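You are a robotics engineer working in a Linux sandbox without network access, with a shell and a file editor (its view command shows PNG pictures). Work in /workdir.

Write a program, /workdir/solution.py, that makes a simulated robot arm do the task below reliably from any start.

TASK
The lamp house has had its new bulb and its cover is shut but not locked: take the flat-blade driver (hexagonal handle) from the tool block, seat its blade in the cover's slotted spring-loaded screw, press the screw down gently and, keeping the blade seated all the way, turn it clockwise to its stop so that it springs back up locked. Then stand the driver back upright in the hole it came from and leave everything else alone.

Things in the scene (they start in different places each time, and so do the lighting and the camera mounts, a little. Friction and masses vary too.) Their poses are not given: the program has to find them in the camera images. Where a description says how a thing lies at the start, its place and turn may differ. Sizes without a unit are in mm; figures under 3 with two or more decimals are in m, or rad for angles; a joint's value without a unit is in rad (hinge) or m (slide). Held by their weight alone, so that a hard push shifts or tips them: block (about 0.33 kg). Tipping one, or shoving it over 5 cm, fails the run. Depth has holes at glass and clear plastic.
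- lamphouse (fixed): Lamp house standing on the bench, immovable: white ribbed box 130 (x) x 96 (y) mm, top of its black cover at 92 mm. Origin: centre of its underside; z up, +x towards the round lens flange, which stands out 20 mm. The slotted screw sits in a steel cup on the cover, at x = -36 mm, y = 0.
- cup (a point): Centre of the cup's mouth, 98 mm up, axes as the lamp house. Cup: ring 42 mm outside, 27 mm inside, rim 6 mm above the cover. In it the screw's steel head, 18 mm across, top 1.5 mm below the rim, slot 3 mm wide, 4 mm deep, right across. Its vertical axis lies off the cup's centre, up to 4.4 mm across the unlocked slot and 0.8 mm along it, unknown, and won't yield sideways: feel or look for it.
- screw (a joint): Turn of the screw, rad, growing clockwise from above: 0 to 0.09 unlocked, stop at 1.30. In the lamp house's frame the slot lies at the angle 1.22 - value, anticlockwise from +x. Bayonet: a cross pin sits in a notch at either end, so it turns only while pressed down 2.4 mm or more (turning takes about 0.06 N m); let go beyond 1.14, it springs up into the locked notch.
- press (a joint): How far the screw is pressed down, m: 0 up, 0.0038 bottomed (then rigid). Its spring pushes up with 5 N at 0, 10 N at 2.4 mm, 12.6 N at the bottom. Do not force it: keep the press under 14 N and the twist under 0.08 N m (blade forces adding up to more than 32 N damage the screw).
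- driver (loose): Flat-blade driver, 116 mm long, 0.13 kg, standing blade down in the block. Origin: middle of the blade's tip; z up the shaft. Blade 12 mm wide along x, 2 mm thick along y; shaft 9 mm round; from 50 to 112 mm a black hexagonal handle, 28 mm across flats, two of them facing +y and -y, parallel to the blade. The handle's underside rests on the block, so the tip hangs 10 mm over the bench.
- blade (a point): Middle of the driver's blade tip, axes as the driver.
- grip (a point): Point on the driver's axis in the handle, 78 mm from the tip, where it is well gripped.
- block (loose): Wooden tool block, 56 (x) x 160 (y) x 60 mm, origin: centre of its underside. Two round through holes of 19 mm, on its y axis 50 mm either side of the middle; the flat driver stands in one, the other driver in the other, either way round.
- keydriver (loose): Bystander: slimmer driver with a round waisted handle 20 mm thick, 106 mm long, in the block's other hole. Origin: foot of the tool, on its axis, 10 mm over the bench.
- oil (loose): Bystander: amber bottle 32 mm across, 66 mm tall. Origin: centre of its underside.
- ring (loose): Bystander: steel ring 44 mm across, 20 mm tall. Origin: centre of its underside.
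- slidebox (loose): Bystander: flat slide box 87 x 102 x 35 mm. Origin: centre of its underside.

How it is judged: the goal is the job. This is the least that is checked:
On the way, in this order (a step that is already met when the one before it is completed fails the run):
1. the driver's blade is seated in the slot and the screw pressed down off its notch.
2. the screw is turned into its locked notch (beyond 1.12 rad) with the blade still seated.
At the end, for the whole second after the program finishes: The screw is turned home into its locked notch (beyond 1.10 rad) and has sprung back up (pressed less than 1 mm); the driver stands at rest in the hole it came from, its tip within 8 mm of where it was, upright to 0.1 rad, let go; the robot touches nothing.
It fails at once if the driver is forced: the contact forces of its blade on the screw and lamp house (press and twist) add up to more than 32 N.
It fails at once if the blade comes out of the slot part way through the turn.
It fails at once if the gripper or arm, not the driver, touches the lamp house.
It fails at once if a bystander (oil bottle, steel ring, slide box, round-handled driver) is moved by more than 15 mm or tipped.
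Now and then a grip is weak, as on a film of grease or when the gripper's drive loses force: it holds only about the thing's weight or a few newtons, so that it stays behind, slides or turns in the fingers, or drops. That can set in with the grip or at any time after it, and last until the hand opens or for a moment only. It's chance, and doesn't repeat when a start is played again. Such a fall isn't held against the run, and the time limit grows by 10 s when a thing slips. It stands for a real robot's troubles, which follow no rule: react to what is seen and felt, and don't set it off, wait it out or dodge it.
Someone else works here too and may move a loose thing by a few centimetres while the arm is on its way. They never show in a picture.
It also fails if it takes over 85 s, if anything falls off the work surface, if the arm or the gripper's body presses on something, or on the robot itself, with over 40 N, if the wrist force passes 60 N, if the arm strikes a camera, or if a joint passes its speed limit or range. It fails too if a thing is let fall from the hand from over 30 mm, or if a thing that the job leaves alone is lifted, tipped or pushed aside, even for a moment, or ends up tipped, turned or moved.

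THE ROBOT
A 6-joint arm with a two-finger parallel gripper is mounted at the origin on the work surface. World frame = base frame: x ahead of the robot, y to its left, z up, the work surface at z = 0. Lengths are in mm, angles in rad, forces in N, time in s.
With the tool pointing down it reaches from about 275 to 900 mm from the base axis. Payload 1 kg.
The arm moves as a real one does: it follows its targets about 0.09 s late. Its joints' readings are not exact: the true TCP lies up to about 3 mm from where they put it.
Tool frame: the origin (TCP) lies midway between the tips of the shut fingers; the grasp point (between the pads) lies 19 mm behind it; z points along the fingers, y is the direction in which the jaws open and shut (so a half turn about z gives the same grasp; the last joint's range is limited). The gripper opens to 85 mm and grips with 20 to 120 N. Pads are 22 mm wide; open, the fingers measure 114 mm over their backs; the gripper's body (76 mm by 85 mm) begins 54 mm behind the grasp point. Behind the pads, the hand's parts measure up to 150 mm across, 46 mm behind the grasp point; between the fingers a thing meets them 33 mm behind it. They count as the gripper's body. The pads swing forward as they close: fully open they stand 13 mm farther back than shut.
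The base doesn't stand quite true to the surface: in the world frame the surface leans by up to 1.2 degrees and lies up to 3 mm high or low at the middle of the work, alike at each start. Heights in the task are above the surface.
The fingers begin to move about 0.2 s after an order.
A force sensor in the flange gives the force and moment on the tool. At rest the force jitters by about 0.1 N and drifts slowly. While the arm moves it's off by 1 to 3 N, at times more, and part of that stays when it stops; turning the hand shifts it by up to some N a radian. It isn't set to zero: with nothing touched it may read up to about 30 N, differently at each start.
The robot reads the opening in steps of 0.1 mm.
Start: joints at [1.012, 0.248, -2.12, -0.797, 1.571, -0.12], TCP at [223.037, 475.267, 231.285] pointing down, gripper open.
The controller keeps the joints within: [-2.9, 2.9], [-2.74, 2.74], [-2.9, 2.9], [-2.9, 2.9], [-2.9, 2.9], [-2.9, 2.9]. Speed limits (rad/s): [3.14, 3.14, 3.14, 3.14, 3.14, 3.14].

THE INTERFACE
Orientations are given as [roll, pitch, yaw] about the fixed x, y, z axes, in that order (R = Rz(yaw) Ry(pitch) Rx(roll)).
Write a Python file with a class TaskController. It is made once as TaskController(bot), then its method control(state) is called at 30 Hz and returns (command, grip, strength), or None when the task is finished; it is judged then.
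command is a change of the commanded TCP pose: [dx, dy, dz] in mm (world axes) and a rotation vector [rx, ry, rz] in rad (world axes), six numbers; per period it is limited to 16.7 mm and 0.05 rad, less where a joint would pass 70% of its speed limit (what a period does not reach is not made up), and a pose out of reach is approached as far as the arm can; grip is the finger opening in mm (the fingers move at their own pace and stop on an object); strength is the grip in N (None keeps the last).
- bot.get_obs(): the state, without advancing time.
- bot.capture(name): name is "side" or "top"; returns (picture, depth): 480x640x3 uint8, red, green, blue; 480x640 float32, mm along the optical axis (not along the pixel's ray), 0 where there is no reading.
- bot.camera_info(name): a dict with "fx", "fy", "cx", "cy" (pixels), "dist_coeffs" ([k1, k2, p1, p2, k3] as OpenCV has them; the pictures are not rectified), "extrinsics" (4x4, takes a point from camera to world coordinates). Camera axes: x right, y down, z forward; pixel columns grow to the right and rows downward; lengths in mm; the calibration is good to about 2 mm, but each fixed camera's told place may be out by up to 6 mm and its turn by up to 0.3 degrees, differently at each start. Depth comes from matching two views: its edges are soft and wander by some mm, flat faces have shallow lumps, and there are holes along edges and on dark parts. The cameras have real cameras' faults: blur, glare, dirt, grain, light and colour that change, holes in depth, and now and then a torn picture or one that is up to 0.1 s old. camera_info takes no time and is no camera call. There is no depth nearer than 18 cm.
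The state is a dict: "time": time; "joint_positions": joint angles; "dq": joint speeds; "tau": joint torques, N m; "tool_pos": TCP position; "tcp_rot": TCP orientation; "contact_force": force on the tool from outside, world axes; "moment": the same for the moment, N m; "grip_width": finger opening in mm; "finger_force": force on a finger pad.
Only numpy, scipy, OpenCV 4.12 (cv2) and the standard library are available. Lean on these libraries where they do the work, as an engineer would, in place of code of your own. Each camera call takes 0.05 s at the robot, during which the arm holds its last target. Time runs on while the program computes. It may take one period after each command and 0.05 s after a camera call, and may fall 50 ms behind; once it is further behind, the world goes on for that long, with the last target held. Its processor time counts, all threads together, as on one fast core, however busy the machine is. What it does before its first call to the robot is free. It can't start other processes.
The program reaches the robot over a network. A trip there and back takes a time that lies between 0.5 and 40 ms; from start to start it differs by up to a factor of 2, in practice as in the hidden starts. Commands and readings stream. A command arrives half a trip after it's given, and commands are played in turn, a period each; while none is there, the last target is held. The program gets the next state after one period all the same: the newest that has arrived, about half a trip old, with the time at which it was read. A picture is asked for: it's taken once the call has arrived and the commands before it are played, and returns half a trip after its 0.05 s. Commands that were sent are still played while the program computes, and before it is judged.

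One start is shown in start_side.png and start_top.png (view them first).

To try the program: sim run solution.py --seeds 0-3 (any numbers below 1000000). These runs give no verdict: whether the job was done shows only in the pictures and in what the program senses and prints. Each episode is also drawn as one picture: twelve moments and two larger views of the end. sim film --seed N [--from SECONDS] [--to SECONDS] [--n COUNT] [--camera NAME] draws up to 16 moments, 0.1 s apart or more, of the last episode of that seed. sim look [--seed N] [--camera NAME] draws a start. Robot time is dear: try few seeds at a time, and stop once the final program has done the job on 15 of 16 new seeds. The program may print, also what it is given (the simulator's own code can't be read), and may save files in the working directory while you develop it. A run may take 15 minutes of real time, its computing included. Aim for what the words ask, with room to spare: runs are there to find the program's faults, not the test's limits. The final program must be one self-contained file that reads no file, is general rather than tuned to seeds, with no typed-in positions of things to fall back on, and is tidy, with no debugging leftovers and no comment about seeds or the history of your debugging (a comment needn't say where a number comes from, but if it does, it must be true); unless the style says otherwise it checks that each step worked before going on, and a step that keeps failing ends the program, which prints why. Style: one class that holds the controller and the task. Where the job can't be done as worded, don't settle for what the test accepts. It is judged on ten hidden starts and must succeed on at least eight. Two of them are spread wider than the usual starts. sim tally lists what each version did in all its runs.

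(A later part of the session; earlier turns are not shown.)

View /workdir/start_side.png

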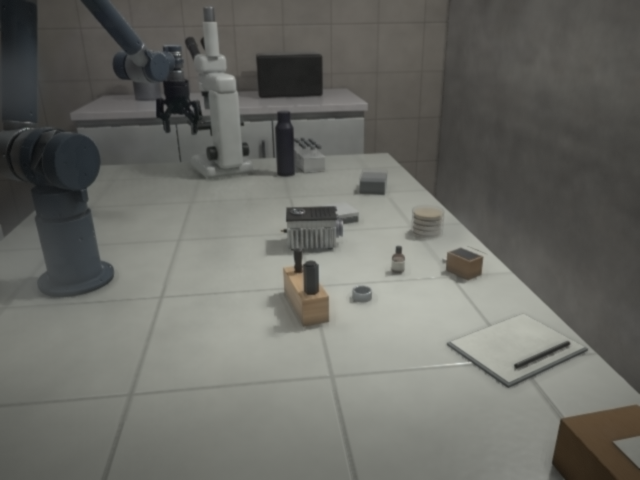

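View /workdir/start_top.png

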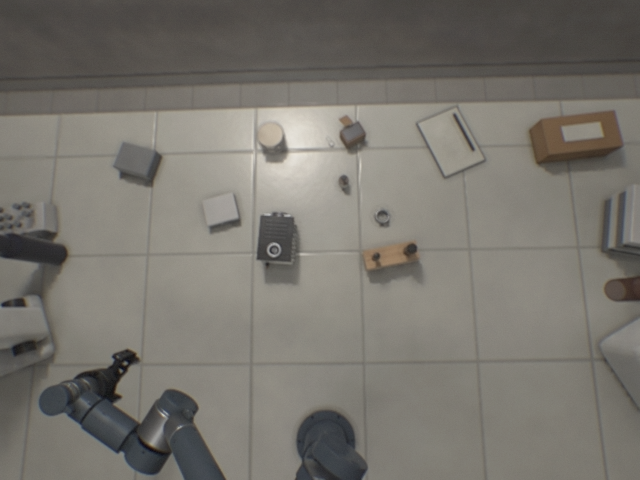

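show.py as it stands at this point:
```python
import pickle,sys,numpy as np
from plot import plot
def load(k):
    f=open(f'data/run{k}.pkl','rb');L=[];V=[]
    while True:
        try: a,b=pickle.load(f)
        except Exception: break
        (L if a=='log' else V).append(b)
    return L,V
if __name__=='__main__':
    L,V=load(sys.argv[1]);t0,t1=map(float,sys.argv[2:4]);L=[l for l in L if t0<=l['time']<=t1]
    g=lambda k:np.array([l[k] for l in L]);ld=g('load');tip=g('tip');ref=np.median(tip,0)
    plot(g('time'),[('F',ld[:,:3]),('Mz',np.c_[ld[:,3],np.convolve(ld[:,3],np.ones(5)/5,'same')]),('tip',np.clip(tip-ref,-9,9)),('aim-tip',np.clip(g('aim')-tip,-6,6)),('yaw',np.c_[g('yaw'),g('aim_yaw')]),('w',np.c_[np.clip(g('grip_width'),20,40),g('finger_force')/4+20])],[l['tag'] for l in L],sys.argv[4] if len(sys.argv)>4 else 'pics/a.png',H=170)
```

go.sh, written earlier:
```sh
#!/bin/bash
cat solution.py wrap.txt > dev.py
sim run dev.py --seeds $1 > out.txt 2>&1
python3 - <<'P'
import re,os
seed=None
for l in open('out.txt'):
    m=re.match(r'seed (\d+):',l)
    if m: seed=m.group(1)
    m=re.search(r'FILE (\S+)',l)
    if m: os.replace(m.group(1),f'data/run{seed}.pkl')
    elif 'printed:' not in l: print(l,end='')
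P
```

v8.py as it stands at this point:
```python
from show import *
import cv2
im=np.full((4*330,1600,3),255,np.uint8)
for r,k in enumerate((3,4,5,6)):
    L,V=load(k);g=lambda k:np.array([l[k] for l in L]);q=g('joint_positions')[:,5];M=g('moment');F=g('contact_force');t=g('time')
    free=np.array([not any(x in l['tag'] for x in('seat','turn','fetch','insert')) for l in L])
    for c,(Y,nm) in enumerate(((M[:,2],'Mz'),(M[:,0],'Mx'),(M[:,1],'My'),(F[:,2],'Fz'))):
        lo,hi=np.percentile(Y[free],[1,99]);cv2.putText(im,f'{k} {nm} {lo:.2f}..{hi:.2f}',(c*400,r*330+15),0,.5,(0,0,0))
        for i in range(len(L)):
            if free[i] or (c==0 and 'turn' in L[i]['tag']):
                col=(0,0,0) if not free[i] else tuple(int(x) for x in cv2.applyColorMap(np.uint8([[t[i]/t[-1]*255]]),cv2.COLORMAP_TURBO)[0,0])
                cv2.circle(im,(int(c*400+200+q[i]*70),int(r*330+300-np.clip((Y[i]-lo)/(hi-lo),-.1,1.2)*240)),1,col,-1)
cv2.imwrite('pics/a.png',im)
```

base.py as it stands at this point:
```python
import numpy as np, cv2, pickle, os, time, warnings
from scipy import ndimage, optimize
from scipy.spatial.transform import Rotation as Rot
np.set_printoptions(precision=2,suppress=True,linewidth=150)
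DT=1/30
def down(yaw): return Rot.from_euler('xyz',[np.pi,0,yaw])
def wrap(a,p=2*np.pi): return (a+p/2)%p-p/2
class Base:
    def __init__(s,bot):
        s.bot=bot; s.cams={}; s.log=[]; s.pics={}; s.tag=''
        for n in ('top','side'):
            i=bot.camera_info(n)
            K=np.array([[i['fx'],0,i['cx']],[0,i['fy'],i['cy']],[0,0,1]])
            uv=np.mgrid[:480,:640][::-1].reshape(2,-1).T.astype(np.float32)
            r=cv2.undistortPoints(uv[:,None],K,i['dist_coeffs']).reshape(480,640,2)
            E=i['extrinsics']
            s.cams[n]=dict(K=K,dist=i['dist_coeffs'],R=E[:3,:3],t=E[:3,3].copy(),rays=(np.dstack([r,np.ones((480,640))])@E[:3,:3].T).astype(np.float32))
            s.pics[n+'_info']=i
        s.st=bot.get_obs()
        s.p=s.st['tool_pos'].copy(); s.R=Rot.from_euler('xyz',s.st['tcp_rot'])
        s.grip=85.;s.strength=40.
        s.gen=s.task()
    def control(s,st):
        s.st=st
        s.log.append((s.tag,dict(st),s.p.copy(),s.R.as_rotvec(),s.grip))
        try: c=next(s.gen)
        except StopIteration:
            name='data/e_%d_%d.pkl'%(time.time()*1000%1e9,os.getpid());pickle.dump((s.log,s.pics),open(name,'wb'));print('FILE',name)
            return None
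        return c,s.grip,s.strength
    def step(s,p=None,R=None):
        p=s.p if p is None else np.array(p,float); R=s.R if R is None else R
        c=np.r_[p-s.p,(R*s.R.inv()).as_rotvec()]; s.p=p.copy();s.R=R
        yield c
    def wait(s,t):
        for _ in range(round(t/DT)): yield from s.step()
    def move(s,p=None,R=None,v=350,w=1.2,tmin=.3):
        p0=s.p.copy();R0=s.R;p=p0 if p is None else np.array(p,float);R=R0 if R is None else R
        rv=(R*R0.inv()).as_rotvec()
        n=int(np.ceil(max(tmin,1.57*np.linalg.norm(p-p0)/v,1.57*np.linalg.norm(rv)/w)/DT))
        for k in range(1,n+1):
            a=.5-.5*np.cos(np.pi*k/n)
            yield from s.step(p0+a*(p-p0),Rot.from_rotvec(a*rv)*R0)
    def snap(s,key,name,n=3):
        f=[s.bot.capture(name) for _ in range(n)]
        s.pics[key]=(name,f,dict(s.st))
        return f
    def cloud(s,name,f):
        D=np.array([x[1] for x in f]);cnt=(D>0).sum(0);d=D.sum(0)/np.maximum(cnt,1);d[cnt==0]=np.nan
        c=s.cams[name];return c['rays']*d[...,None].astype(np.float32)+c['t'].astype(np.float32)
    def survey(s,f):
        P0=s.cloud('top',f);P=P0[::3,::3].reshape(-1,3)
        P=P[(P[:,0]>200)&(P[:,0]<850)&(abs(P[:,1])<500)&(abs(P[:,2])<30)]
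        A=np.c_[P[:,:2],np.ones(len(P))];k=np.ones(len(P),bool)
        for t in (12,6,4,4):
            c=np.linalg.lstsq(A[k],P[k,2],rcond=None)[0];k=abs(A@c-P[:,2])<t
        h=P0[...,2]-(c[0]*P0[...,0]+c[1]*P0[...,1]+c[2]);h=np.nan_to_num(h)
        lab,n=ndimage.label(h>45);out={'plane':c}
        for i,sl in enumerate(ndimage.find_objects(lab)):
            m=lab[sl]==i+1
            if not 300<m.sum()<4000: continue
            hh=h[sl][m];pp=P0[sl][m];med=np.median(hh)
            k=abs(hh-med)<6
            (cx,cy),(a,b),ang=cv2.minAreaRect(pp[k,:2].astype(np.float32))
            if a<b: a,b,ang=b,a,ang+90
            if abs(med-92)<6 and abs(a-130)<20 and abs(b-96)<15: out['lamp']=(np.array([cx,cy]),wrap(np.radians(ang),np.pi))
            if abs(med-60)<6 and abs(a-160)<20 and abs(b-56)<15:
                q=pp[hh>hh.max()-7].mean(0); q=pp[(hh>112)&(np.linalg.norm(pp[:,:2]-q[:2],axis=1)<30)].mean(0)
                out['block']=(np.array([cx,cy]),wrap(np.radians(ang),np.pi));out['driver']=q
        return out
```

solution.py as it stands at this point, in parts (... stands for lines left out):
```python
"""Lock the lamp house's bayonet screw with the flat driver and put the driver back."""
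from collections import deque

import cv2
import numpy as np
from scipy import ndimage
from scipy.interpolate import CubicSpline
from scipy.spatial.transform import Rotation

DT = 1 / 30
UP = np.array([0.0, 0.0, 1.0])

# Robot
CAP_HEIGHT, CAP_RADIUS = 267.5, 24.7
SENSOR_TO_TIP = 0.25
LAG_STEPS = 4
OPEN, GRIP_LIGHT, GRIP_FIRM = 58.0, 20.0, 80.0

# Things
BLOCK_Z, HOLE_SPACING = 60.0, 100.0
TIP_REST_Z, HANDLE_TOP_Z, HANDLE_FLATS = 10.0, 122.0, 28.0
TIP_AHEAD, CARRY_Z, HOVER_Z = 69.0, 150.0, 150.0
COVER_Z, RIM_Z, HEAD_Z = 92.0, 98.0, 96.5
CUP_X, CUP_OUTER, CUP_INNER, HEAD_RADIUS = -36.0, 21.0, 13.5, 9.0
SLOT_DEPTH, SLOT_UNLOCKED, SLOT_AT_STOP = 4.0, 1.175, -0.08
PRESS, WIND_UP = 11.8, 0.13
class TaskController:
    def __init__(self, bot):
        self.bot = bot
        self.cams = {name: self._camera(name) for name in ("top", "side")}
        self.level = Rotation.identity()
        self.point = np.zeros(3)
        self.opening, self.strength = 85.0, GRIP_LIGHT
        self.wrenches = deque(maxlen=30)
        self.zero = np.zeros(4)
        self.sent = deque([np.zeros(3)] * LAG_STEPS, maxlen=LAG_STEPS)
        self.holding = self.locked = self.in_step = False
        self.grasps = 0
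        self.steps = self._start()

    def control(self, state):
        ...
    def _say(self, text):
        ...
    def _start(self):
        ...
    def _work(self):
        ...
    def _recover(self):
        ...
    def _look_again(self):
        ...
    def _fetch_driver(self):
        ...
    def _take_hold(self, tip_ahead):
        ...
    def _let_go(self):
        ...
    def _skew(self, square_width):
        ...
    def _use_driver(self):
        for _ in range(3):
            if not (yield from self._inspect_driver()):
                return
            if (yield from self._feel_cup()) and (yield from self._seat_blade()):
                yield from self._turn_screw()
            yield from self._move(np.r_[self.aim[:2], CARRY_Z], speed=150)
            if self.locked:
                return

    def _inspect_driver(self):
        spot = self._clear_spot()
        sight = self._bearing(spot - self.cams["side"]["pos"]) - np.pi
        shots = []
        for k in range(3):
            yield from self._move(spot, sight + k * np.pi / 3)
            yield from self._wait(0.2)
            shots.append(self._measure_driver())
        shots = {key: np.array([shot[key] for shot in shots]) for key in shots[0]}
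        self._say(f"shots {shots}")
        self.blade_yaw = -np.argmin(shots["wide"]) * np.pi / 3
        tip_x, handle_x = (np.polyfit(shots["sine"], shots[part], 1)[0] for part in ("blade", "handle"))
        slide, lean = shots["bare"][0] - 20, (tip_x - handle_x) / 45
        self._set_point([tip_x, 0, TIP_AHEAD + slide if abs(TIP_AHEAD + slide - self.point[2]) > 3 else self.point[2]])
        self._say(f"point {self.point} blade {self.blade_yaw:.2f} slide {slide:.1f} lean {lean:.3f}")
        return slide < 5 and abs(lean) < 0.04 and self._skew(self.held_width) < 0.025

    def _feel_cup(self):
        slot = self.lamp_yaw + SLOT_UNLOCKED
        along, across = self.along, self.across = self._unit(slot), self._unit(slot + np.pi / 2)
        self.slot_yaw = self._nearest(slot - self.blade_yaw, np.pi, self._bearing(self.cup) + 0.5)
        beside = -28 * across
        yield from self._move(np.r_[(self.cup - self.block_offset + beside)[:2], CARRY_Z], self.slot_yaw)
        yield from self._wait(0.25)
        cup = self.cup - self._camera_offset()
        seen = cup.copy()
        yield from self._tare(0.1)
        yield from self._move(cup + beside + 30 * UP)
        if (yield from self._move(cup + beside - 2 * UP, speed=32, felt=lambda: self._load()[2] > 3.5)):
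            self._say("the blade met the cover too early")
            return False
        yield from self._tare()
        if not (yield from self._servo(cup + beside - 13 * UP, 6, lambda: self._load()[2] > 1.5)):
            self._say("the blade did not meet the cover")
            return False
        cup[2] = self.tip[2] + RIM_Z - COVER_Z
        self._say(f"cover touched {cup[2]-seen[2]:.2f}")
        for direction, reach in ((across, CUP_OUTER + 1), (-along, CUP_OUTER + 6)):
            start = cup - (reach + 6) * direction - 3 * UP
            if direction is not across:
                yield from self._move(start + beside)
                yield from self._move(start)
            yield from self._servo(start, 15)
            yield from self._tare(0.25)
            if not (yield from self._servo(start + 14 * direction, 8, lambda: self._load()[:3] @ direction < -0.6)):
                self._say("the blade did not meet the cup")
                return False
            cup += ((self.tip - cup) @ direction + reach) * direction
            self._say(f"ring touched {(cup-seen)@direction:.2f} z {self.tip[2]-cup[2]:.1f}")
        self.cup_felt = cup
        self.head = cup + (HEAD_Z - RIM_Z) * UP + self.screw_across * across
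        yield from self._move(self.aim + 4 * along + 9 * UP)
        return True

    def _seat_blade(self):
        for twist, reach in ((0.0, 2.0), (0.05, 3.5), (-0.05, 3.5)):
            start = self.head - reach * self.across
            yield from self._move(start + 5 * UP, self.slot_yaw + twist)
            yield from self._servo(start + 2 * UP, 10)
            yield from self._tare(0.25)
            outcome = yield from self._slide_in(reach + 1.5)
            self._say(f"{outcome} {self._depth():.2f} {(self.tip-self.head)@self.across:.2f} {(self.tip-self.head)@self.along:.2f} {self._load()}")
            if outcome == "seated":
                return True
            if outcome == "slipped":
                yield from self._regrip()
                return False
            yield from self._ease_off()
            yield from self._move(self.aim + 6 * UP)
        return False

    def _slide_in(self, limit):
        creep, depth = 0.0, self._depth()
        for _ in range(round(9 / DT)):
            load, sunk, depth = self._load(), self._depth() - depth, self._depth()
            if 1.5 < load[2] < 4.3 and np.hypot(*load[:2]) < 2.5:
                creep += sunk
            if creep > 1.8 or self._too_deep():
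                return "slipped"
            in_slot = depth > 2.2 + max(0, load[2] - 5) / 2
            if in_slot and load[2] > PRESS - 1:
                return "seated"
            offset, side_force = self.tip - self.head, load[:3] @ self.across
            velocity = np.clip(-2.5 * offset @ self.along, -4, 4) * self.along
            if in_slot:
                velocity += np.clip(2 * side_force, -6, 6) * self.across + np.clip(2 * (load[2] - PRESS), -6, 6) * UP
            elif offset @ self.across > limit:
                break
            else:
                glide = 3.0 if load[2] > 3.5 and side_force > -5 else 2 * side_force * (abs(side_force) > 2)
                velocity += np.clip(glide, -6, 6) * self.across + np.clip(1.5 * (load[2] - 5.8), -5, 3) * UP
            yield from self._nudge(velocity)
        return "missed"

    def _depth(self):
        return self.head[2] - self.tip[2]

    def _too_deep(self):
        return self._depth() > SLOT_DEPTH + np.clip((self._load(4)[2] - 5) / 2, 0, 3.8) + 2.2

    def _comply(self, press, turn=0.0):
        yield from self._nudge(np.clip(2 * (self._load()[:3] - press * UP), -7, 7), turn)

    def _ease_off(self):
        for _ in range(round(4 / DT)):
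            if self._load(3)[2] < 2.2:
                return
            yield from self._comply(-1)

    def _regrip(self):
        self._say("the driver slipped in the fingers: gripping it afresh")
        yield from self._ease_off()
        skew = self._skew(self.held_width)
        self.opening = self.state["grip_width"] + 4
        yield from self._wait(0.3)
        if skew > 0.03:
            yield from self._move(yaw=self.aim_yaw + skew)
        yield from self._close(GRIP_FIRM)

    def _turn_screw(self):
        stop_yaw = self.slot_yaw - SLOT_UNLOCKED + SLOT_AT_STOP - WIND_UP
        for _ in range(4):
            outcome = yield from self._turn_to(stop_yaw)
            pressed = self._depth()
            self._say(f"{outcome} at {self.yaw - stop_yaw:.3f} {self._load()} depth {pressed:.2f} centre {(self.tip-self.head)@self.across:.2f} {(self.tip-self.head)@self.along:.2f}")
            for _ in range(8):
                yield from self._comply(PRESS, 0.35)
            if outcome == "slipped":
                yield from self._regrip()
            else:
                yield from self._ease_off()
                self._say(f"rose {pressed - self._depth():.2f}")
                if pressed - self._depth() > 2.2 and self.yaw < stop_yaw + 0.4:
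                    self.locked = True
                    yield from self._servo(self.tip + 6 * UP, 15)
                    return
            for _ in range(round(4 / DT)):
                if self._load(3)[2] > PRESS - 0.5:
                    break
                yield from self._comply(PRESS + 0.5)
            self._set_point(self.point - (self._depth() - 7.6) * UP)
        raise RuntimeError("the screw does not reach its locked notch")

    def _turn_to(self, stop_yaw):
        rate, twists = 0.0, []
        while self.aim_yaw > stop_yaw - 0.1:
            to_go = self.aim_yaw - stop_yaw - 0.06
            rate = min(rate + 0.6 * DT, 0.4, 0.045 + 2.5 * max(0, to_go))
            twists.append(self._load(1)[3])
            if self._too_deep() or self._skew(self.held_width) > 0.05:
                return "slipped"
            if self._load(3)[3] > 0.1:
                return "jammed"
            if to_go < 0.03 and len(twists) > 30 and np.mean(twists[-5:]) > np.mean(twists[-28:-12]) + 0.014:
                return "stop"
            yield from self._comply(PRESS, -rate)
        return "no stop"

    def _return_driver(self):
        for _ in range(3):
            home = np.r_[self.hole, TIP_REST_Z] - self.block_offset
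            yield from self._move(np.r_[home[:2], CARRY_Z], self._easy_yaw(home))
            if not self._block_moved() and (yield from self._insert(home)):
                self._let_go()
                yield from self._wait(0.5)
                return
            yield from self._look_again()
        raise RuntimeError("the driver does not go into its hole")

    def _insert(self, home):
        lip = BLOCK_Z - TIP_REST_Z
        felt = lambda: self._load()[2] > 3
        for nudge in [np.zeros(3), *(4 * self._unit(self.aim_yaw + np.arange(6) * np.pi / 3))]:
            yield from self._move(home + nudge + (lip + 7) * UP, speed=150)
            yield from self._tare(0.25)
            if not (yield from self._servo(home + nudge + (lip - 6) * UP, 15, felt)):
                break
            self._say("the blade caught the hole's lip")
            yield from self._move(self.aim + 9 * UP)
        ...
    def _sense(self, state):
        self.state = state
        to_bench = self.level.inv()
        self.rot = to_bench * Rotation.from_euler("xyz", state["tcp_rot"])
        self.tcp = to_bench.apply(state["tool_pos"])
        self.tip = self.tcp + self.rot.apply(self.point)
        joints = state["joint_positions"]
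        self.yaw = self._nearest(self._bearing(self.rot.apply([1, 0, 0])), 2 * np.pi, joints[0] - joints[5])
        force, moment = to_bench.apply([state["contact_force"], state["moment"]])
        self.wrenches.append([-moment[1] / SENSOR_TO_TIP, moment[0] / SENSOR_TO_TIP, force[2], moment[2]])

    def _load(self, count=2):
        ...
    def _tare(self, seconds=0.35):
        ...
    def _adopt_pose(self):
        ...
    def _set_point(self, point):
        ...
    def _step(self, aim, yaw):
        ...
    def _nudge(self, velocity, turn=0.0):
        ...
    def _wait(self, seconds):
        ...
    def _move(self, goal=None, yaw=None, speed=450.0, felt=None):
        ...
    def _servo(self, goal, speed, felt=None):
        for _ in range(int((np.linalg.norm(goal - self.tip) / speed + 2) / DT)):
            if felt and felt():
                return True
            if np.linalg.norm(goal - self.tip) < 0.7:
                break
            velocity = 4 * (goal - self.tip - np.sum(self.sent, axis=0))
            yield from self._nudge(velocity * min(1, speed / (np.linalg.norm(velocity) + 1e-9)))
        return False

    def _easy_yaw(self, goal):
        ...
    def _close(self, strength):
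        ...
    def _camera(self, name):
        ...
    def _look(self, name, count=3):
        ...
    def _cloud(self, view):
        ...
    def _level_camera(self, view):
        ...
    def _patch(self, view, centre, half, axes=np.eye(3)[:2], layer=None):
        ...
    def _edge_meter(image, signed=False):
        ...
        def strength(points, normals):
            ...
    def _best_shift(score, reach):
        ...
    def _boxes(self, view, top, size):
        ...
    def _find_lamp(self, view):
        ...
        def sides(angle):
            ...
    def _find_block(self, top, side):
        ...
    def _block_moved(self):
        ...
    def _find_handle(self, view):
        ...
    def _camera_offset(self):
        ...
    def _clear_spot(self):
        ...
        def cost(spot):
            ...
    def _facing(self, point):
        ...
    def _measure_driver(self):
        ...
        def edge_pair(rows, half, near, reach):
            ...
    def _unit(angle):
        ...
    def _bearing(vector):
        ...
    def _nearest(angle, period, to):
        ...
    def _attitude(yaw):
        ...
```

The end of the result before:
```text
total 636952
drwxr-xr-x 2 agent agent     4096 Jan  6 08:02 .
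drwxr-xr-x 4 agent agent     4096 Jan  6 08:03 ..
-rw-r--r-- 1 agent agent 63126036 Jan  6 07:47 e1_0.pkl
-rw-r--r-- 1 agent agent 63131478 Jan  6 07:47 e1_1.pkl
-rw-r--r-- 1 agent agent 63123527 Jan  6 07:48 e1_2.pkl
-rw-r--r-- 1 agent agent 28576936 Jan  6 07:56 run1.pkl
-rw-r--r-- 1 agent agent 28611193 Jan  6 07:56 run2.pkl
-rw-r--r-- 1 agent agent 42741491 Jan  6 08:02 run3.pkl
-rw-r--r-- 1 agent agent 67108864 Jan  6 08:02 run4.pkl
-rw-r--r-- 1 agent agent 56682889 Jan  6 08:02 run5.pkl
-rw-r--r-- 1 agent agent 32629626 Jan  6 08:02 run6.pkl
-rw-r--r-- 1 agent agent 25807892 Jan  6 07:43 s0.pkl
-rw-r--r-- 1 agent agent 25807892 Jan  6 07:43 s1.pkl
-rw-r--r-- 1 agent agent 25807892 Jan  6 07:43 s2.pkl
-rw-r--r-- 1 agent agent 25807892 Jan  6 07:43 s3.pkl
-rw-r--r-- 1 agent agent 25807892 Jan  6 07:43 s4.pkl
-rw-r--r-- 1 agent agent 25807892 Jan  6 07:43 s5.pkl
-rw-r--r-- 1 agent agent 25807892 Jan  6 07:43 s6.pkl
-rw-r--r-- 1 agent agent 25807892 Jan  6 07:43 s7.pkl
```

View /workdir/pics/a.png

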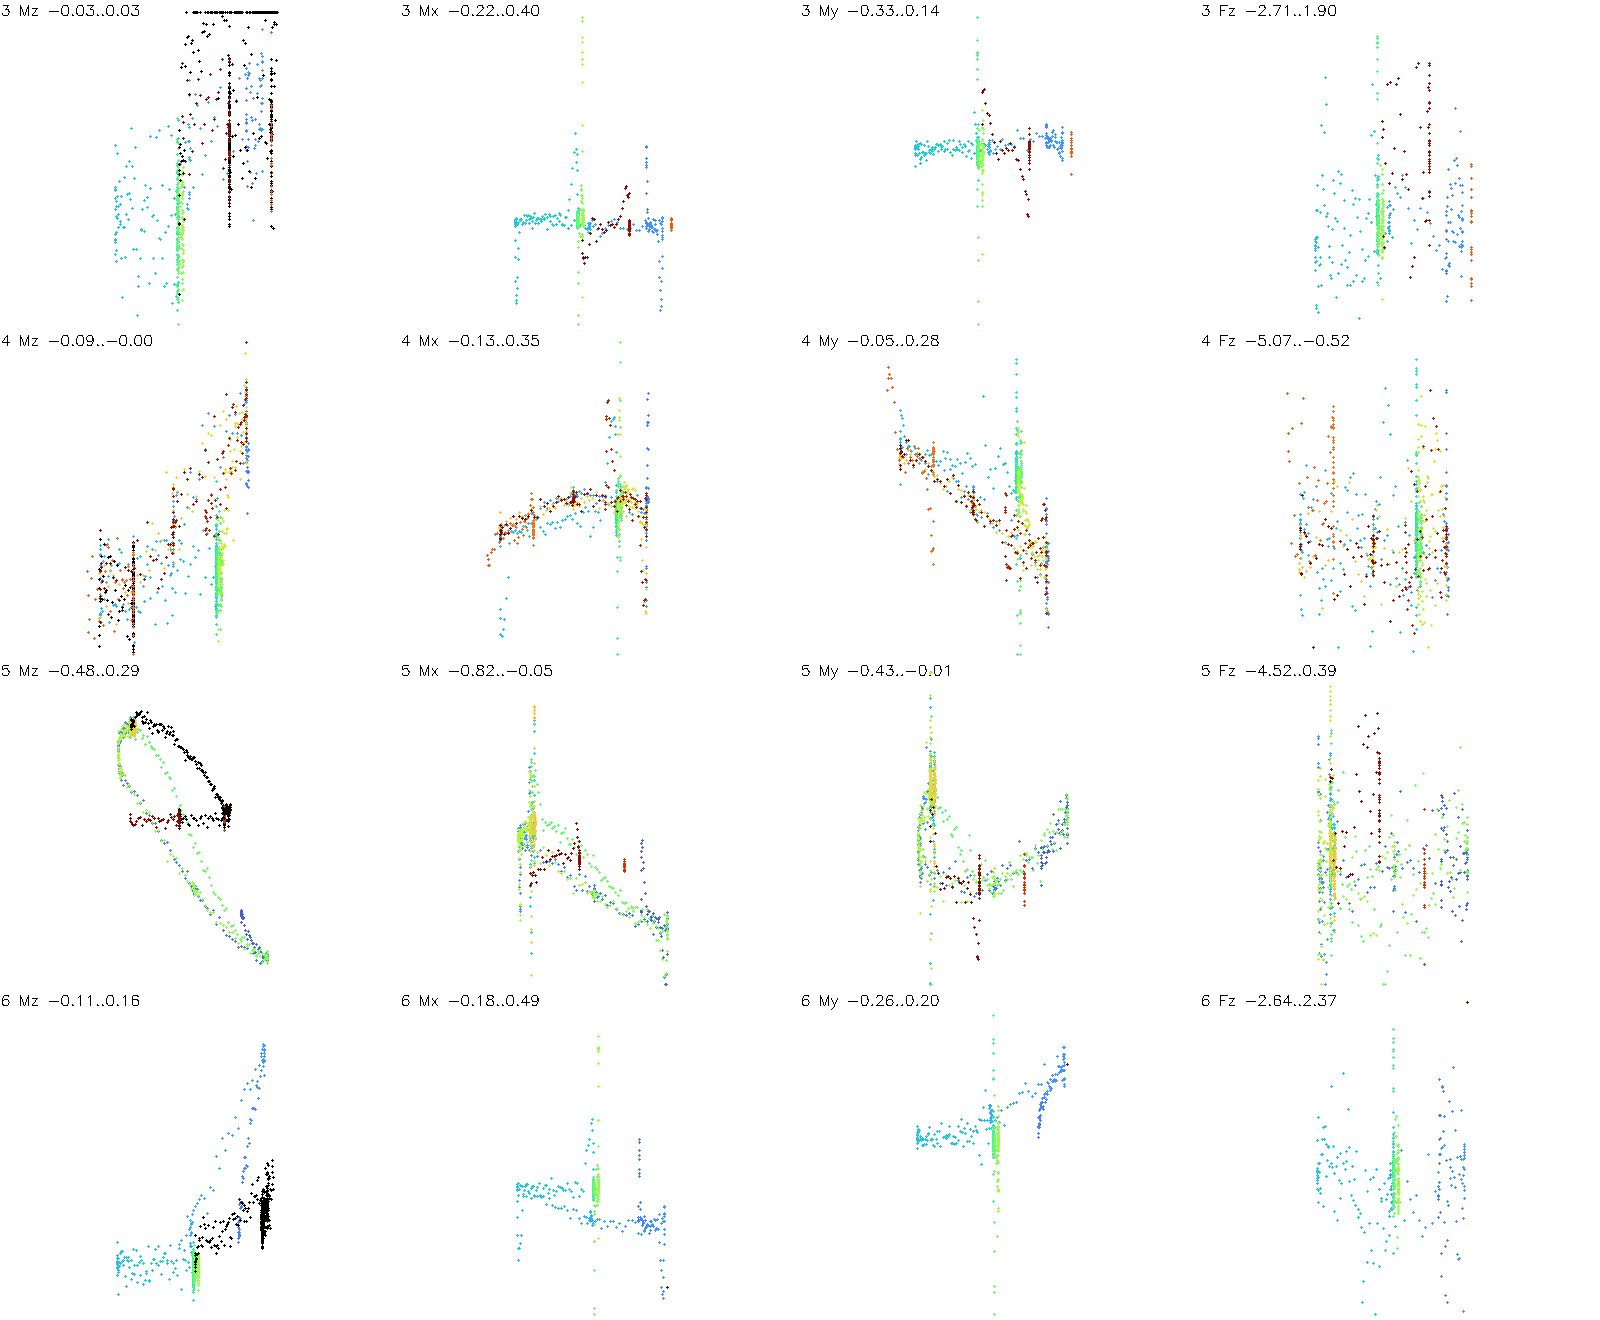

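```bash
cd /workdir; rm data/e1_*; cat > v8.py <<'E'
from show import *
import cv2
im=np.full((6*250,1600,3),255,np.uint8)
for r,k in enumerate((1,2,3,4,5,6)):
    L,V=load(k);g=lambda k:np.array([l[k] for l in L]);y=g('yaw');M=g('moment');F=g('contact_force');t=g('time')
    free=np.array([('inspec' in l['tag'] or 'feel' in l['tag']) and l['tip'][2]>135 and l['time']<20 for l in L])
    A=np.c_[np.ones(len(y)),np.cos(y),np.sin(y)]
    for c,(Y,nm,sc) in enumerate(((M[:,2],'Mz',.12),(M[:,0],'Mx',.3),(M[:,1],'My',.3),(F[:,2],'Fz',4))):
        w=np.linalg.lstsq(A[free],Y[free],rcond=None)[0];R=Y-A@w
        cv2.putText(im,f'{k} {nm} {w.round(2)} sd {R[free].std():.3f}',(c*400,r*250+15),0,.45,(0,0,0));cv2.line(im,(c*400,r*250+140),(c*400+400,r*250+140),(200,200,200))
        for i in range(len(L)):
            if abs(R[i])<sc and L[i]['time']>7: cv2.circle(im,(int(c*400+t[i]/t[-1]*400),int(r*250+140-R[i]/sc*110)),1,(0,0,255) if free[i] else (0,0,0) if 'turn' in L[i]['tag'] else (255,0,0),-1)
cv2.imwrite('pics/a.png',im)
E
python3 v8.py
```

View /workdir/pics/a.png

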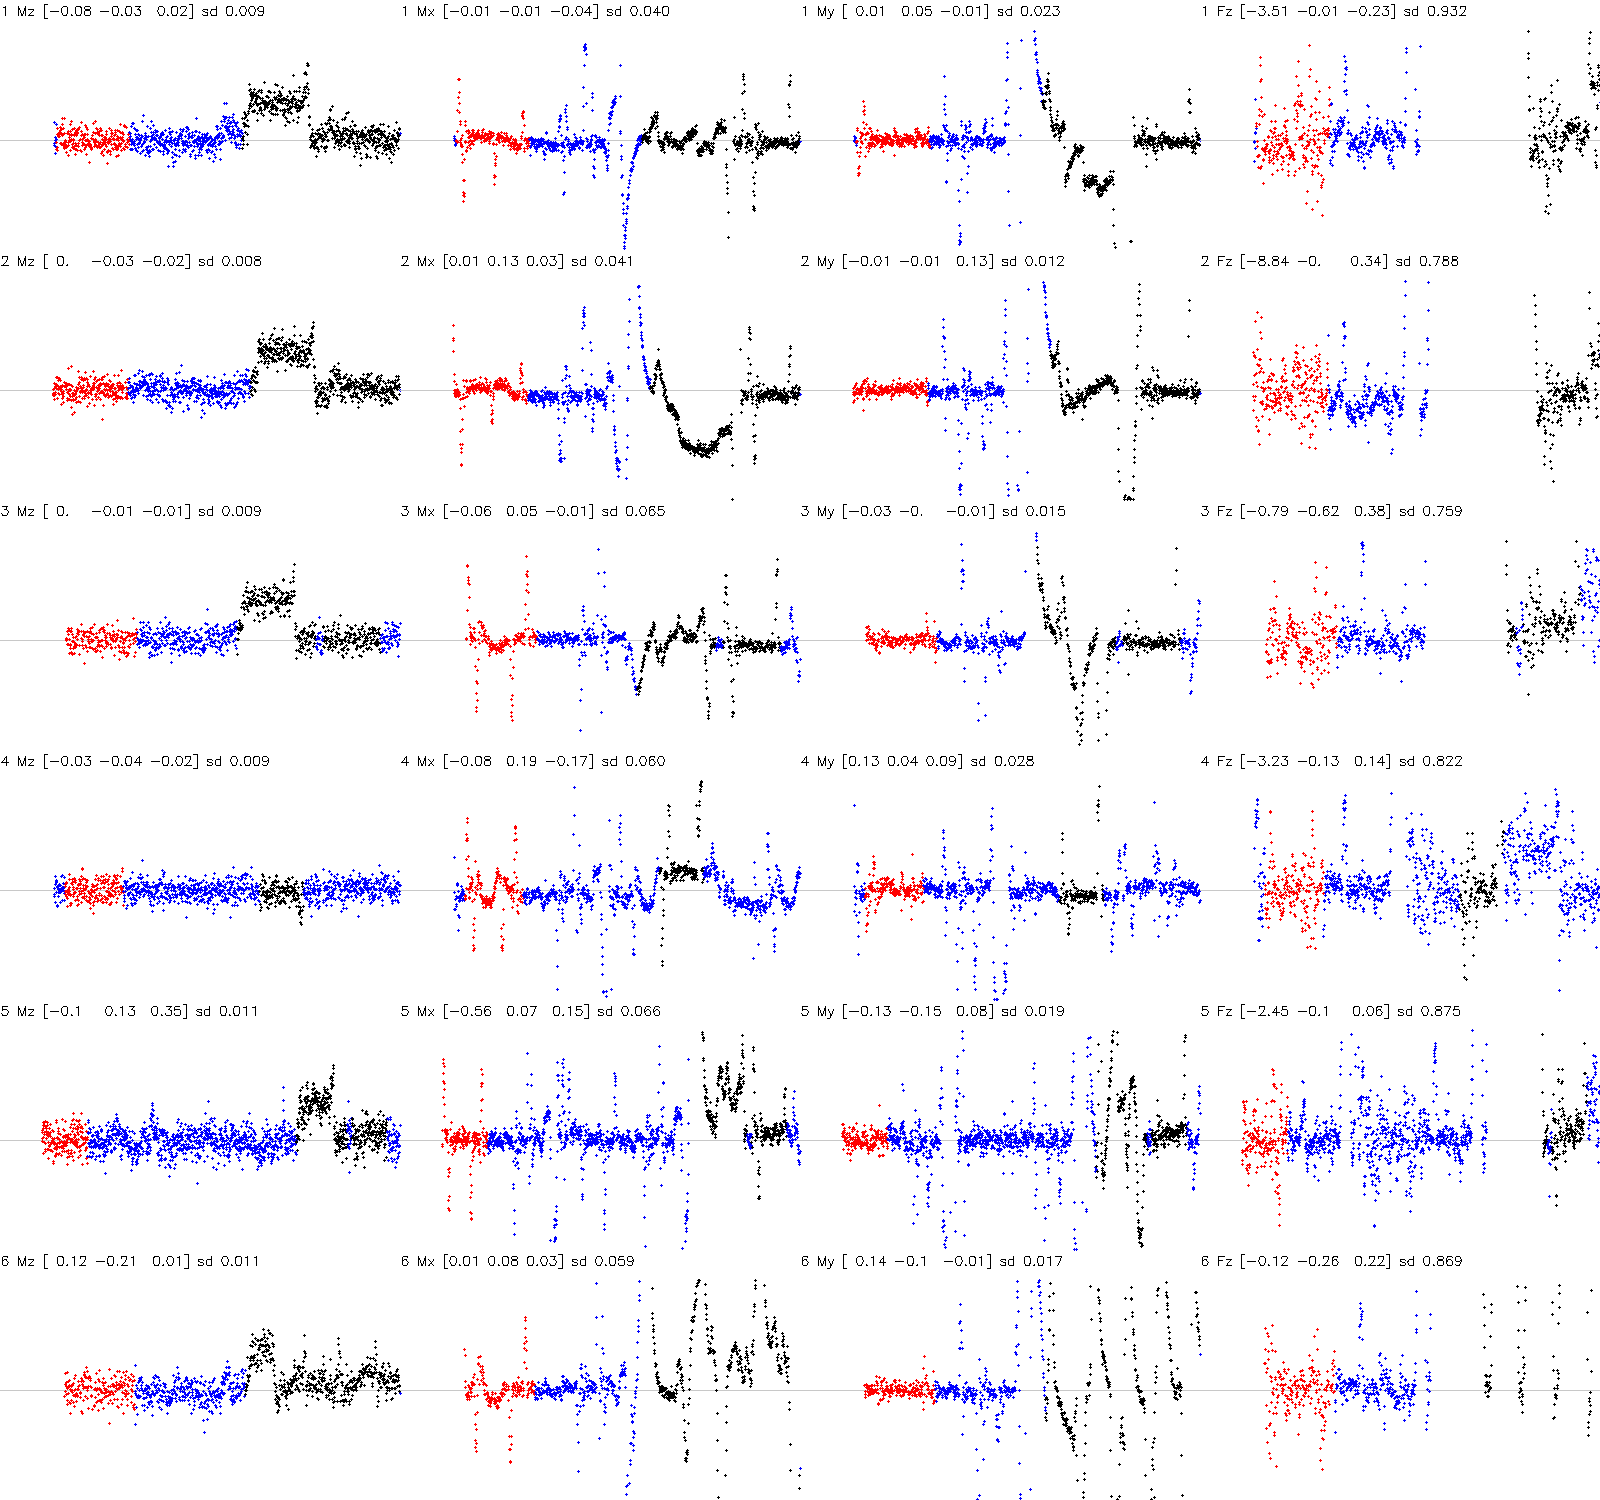

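```bash
cd /workdir; python3 - <<'E'
s=open('solution.py').read()
def rep(a,b):
    global s
    assert a in s,a
    s=s.replace(a,b)
a=s.index("    def _seat_blade");b=s.index("    def _turn_to")
s=s[:a]+'''    def _seat_blade(self):
        for twist, reach in ((0.0, 2.0), (0.05, 3.5), (-0.05, 3.5)):
            start = self.head - reach * self.across
            yield from self._move(start + 5 * UP, self.slot_yaw + twist)
            yield from self._servo(start + 2 * UP, 10)
            yield from self._tare(0.25)
            outcome = yield from self._slide_in(reach + 1.5)
            self._say(f"{outcome} {self._depth():.2f} {(self.tip-self.head)@self.across:.2f} {(self.tip-self.head)@self.along:.2f} {self._load()}")
            if outcome == "in":
                yield from self._centre_blade()
                self._say(f"centred {self._depth():.2f} {(self.tip-self.head)@self.across:.2f} {(self.tip-self.head)@self.along:.2f} {self._load()}")
                outcome = yield from self._press()
                self._say(f"{outcome} {self._depth():.2f} {(self.tip-self.head)@self.across:.2f} {(self.tip-self.head)@self.along:.2f} {self._load()}")
            if outcome == "pressed" and self._depth() > SLOT_DEPTH + 2.2:
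                return True
            if outcome == "slipped":
                yield from self._regrip()
                return False
            yield from self._ease_off()
            yield from self._servo(np.r_[self.tip[:2], self.head[2] + 4], 15)
        return False

    def _slide_in(self, limit):
        for _ in range(round(6 / DT)):
            load, offset = self._load(), self.tip - self.head
            if self._creeping():
                return "slipped"
            if self._depth() > 2.4 + max(0, load[2] - 5) / 2:
                return "in"
            if offset @ self.across > limit:
                break
            side_force = load[:3] @ self.across
            glide = 3.0 if load[2] > 3.5 and side_force > -5 else 2 * side_force * (abs(side_force) > 2)
            yield from self._nudge(np.clip(glide, -6, 6) * self.across
                                   + np.clip(-2.5 * offset @ self.along, -4, 4) * self.along
                                   + np.clip(1.5 * (load[2] - 5.8), -5, 3) * UP)
        return "missed"

    def _centre_blade(self):
        calm = 0
        for _ in range(round(2.5 / DT)):
            load, error = self._load(), self.head - 3.4 * UP - self.tip
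            calm = calm + 1 if abs(error @ self.along) < 0.7 and np.hypot(*load[:2]) < 1.5 else 0
            if calm > 5 or self._creeping():
                return
            pull = 3 * (error - np.sum(self.sent, axis=0))
            yield from self._nudge(np.clip(2 * load[:3] @ self.across, -6, 6) * self.across
                                   + (pull @ self.along) * self.along + pull[2] * UP)

    def _press(self, watch_depth=True):
        anchor = self.tip
        for _ in range(round(5 / DT)):
            if self._creeping() or watch_depth and self._too_deep():
                return "slipped" if self._load(4)[2] > 1 else "missed"
            if self._load(3)[2] > PRESS - 1:
                return "pressed"
            yield from self._comply(PRESS, anchor=anchor)
        return "missed"

    def _depth(self):
        return self.head[2] - self.tip[2]

    def _creeping(self):
        press = np.array(self.wrenches)[-10:, 2] - self.zero[2]
        return press.min() > 1.2 and press.max() < 4.4 and self.heights[-10] - self.heights[-1] > 1.0

    def _too_deep(self):
        return self._depth() > SLOT_DEPTH + np.clip((self._load(4)[2] - 5) / 2, 0, 3.8) + 2.0

    def _comply(self, press, turn=0.0, anchor=None):
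        load = self._load()
        velocity = np.clip(2 * (load[:3] - press * UP), -6, 6)
        if load[2] > 2:
            velocity += WRIST_SAG * velocity[2] * self._unit(self._bearing(self.tip))
        if anchor is not None:
            velocity[:2] += 2 * (anchor - self.tip)[:2]
        yield from self._nudge(velocity, turn)

    def _ease_off(self):
        anchor = self.tip
        for _ in range(round(4 / DT)):
            if self._load(3)[2] < 2.5:
                return
            yield from self._comply(0, anchor=anchor)

    def _regrip(self):
        self._say("the driver slipped in the fingers: gripping it afresh")
        yield from self._ease_off()
        anchor, skew = self.tip, self._skew(self.held_width)
        yield from self._hold(anchor, 0.7)
        self.opening = self.state["grip_width"] + 4
        yield from self._hold(anchor, 0.25)
        if skew > 0.03:
            yield from self._hold(anchor, 0.3, skew / 0.3)
        self.opening = 0.0
        yield from self._hold(anchor, 0.5)
        self.regripped = True

    def _turn_screw(self):
        stop_yaw = self.slot_yaw - SLOT_UNLOCKED + SLOT_AT_STOP - WIND_UP
        for _ in range(4):
            outcome = yield from self._turn_to(stop_yaw)
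            pressed = self._depth()
            self._say(f"{outcome} at {self.yaw - stop_yaw:.3f} {self._load(4)} depth {pressed:.2f} centre {(self.tip-self.head)@self.across:.2f} {(self.tip-self.head)@self.along:.2f}")
            if outcome == "slipped":
                yield from self._regrip()
            else:
                for _ in range(8):
                    yield from self._comply(PRESS, 0.35)
                yield from self._ease_off()
                self._say(f"rose {pressed - self._depth():.2f}")
                if pressed - self._depth() > 2.2 and self.yaw < stop_yaw + 0.4:
                    self.locked = True
                    yield from self._servo(self.tip + 5 * UP, 20)
                    return
            if (yield from self._press(watch_depth=False)) == "pressed":
                self._set_point(self.point - (self._depth() - 7.3) * UP)
        raise RuntimeError("the screw does not reach its locked notch")

'''+s[b:]
rep("self._load(3)[3] > 0.1:","self._load(4)[3] > 0.09:")
rep("LAG_STEPS = 4\n","LAG_STEPS = 4\nWRIST_SAG = 0.75\n")
rep('''        self.wrenches = deque(maxlen=30)
''','''        self.wrenches, self.heights = deque(maxlen=30), deque(maxlen=30)
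        self.free_air, self.yaw_bias = [], np.zeros((2, 4))
''')
rep('''        self.wrenches.append([-moment[1] / SENSOR_TO_TIP, moment[0] / SENSOR_TO_TIP, force[2], moment[2]])
''','''        wrench = np.array([-moment[1] / SENSOR_TO_TIP, moment[0] / SENSOR_TO_TIP, force[2], moment[2]])
        heading = self._unit(self.yaw)[:2]
        if self.holding and self.tip[2] > CARRY_Z - 10:
            self.free_air.append([1, *heading, *wrench])
        self.wrenches.append(wrench - heading @ self.yaw_bias)
        self.heights.append(self.tcp[2])

    def _fit_yaw_bias(self):
        terms, readings = np.hsplit(np.array(self.free_air), [3])
        for k, noise in enumerate((0.06, 0.06, 0.8, 0.01)):
            fit = optimize.least_squares(lambda c: terms @ c - readings[:, k], np.zeros(3), lambda c: terms,
                                         loss="soft_l1", f_scale=noise).x[1:]
            self.yaw_bias[:, k] = fit * (np.linalg.norm(fit) > 1.2 * noise)
        self._say(f"yaw bias {self.yaw_bias.T.ravel()}")
''')
rep("from scipy import ndimage\n","from scipy import ndimage, optimize\n")
rep('''        yield from self._wait(0.25)
        cup = self.cup''','''        self._fit_yaw_bias()
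        yield from self._wait(0.25)
        cup = self.cup''')
rep('''            velocity = 4 * (goal - self.tip - np.sum(self.sent, axis=0))
            yield from self._nudge(velocity * min(1, speed / (np.linalg.norm(velocity) + 1e-9)))
        return False
''','''            yield from self._nudge(self._pull(goal, speed))
        return False

    def _hold(self, anchor, seconds, turn=0.0):
        for _ in range(round(seconds / DT)):
            yield from self._nudge(self._pull(anchor, 10), turn)

    def _pull(self, goal, speed):
        velocity = 4 * (goal - self.tip - np.sum(self.sent, axis=0))
        return velocity * speed / max(speed, np.linalg.norm(velocity))
''')
rep('''            if self.locked:
                return
''','''            if self.locked:
                break
        if self.regripped:
            yield from self._inspect_driver()
''')
rep('''        shots = []
        for k''','''        shots, self.regripped = [], False
        for k''')
open('solution.py','w').write(s)
w=open('wrap.txt').read()
w=w.replace("pickle.dump(('view',dict(v,state","pickle.dump(('view',dict(v,pictures=[cv2.imencode('.jpg',p,[1,97])[1] for p in v['pictures']],depth=(np.nan_to_num(v['depth'])*8).astype(np.uint16),state").replace("names[:3]","names[-3:-1] if 0 else [n for n in names if n not in('_work','_use_driver','_start')][:2]".replace("names[-3:-1] if 0 else ",""))
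open('wrap.txt','w').write(w)
t=open('show.py').read()
t=t.replace("        (L if","        if a=='view' and b['depth'].dtype==np.uint16:\n            import cv2;b['pictures']=np.array([cv2.imdecode(p,1) for p in b['pictures']]);d=b['depth'].astype(np.float32)/8;d[d==0]=np.nan;b['depth']=d\n        (L if")
open('show.py','w').write(t)
E
sed -i 's/elif .printed:. not in l:/elif not re.search("printed:|changed 0.0[0-4]|shots|drawn|offset|bulk|ring touched|firm 27.12 79",l):/' go.sh; ./go.sh 4-9
```

```text
seed 4: ran (50.78 s, 0.19 s of it while the program computed)
  peaks (forces smoothed over 0.04 s; joint_speed as a share of its limit): {'wrist_N': 11.51, 'joint_speed': 0.42}
      0.1 s  cup [576.32 169.75  98.  ] yaw -0.221 screw -3.2 hole [ 629.52 -263.67]
      5.7 s  width 28.13 skew 0.027 force 23 [ 0.36  0.1  69.27]
      7.0 s  width 27.84 skew 0.009 force 22 [ 0.28  0.13 69.17]
     12.8 s  point [ 2.06  0.   69.32] blade -2.09 slide 1.0 lean 0.008
     15.0 s  yaw bias [-0.22 -0.31  0.39 -0.4  -0.    0.   -0.04 -0.02]
     18.6 s  cover touched 0.34
     26.8 s  in 3.13 1.87 -1.81 [ 1.53 -1.02  0.52 -0.01]
     29.0 s  centred 2.20 0.99 0.15 [-0.01  0.04 -0.35 -0.  ]
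     30.6 s  pressed 7.76 1.50 1.35 [ 0.65  1.37 11.09 -0.01]
     37.1 s  stop at -0.041 [ 0.35 -0.1  11.36  0.06] depth 7.96 centre 0.57 0.77
     39.3 s  rose 3.92
     46.5 s  down True [ 0.67 -0.14  0.  ]
     49.2 s  done: screw locked, driver back in its hole
seed 5: ran (46.88 s, 0.2 s of it while the program computed)
  peaks (forces smoothed over 0.04 s; joint_speed as a share of its limit): {'wrist_N': 11.35, 'joint_speed': 0.46}
      0.1 s  cup [612.73 185.44  98.  ] yaw -0.015 screw -4.4 hole [ 578.85 -217.48]
      5.6 s  width 27.70 skew 0.000 force 25 [ 0.41 -0.14 69.34]
     11.5 s  point [ 1.39  0.   69.47] blade 0.00 slide -1.0 lean -0.000
     13.7 s  yaw bias [ 0.6  -0.31  0.3   0.56  0.   -0.    0.13  0.36]
     17.2 s  cover touched 0.25
     25.2 s  in 3.43 0.92 -2.59 [ 2.01 -0.71  0.8   0.01]
     27.6 s  centred 2.03 0.74 0.11 [ 0.63 -0.39  0.14  0.  ]
     29.1 s  pressed 7.38 0.84 1.22 [ 0.73  0.91 11.01 -0.01]
     33.8 s  stop at 0.039 [ 0.02 -0.05 11.97  0.05] depth 7.90 centre 0.14 0.86
     35.5 s  rose 3.97
     42.6 s  down True [ 0.45 -0.3   0.02]
     45.3 s  done: screw locked, driver back in its hole
seed 6: ran (47.61 s, 0.19 s of it while the program computed)
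  peaks (forces smoothed over 0.04 s; joint_speed as a share of its limit): {'wrist_N': 10.95, 'joint_speed': 0.42}
      0.1 s  cup [536.79 137.61  98.  ] yaw 0.073 screw -0.4 hole [586.35 -26.42]
      5.2 s  width 27.84 skew 0.009 force 23 [ 0.35 -0.41 69.29]
     11.5 s  point [ 0.37  0.   69.43] blade -2.09 slide -2.0 lean -0.001
     13.7 s  yaw bias [ 0.43  0.04  0.04  0.31 -0.    0.   -0.2   0.  ]
     17.3 s  cover touched -0.34
     24.5 s  in 3.60 1.07 -2.39 [ 2.44 -0.58  0.05  0.03]
     26.7 s  centred 3.44 0.50 0.30 [0.02 0.02 0.16 0.01]
     28.1 s  pressed 7.08 0.40 0.85 [ 0.81  0.1  10.93  0.01]
     34.8 s  stop at -0.043 [-0.05 -0.06 11.63  0.07] depth 7.61 centre -0.19 0.10
     36.3 s  rose 3.74
     43.1 s  down True [ 0.5  -0.18 -0.02]
     46.0 s  done: screw locked, driver back in its hole
seed 7: ran (47.38 s, 0.19 s of it while the program computed)
  peaks (forces smoothed over 0.04 s; joint_speed as a share of its limit): {'wrist_N': 10.72, 'joint_speed': 0.42}
      0.1 s  cup [545.63 208.83  98.  ] yaw -0.074 screw 0.4 hole [ 414.25 -245.33]
      5.9 s  width 27.70 skew 0.000 force 24 [-0.05 -0.47 69.02]
     11.7 s  point [ 1.36  0.   69.16] blade -2.09 slide -1.0 lean 0.006
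     14.1 s  yaw bias [ 0.18  0.12 -0.04  0.14  0.   -0.   -0.05  0.05]
     17.6 s  cover touched 0.23
     25.5 s  in 3.22 0.66 -2.50 [ 2.49 -0.66  0.61 -0.  ]
     26.7 s  centred 3.78 -0.45 0.40 [-0.98  0.71  0.3   0.  ]
     28.2 s  pressed 6.96 0.01 -0.92 [-0.56 -0.83 10.89 -0.01]
     34.0 s  stop at -0.011 [-0.28 -0.04 11.85  0.05] depth 7.65 centre 1.19 -0.38
     36.0 s  rose 3.77
     43.4 s  down True [ 0.39 -0.57  0.01]
     45.8 s  done: screw locked, driver back in its hole
seed 8: ran (48.78 s, 0.18 s of it while the program computed)
  peaks (forces smoothed over 0.04 s; joint_speed as a share of its limit): {'wrist_N': 12.34, 'joint_speed': 0.5}
      0.1 s  cup [519.23 196.84  98.  ] yaw 0.488 screw -1.2 hole [ 532.13 -114.94]
      5.5 s  width 27.84 skew 0.009 force 24 [ 0.29 -0.2  69.29]
     11.7 s  point [-0.42  0.   69.43] blade -2.09 slide -1.0 lean -0.000
     14.0 s  yaw bias [-0.27 -0.18  0.21 -0.26 -0.   -0.   -0.1  -0.  ]
     17.8 s  cover touched -1.08
     25.1 s  in 2.40 1.49 -0.49 [0.59 0.2  3.67 0.01]
     27.6 s  centred 2.96 1.25 -0.19 [ 0.03  0.02 -0.3   0.01]
     29.1 s  pressed 7.47 1.04 0.54 [ 0.76  0.19 10.92  0.01]
     35.5 s  stop at -0.034 [ 0.21  0.14 12.09  0.06] depth 7.89 centre 1.12 0.41
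     37.5 s  rose 3.92
     44.4 s  down True [ 0.51 -0.35  0.  ]
     47.2 s  done: screw locked, driver back in its hole
seed 9: ran (48.83 s, 0.18 s of it while the program computed)
  peaks (forces smoothed over 0.04 s; joint_speed as a share of its limit): {'wrist_N': 11.78, 'joint_speed': 0.42}
      0.1 s  cup [578.64 121.56  98.  ] yaw 0.470 screw -4.4 hole [ 417.77 -198.9 ]
      5.5 s  width 28.57 skew 0.056 force 21 [ 0.02 -0.36 68.98]
      6.8 s  width 29.14 skew 0.098 force 20 [-0.06 -0.25 68.94]
      8.1 s  width 27.98 skew 0.018 force 22 [-0.12 -0.26 68.92]
     14.0 s  point [ 2.81  0.   69.09] blade -2.09 slide 2.0 lean 0.003
     16.2 s  yaw bias [ 0.25  0.12 -0.09  0.21  0.   -0.    0.08 -0.06]
     19.9 s  cover touched -0.55
     28.0 s  in 3.69 2.07 0.11 [ 3.69  0.27  1.39 -0.  ]
     28.7 s  centred 1.95 0.57 0.27 [-0.98 -0.12 -0.29  0.02]
     30.3 s  pressed 7.31 1.29 0.28 [-0.35  0.04 10.92  0.01]
     35.4 s  stop at 0.016 [ 0.25  0.07 11.66  0.07] depth 8.02 centre 1.19 0.79
     37.6 s  rose 4.10
     44.8 s  down True [ 0.38 -0.56  0.  ]
     47.2 s  done: screw locked, driver back in its hole
6 run
```

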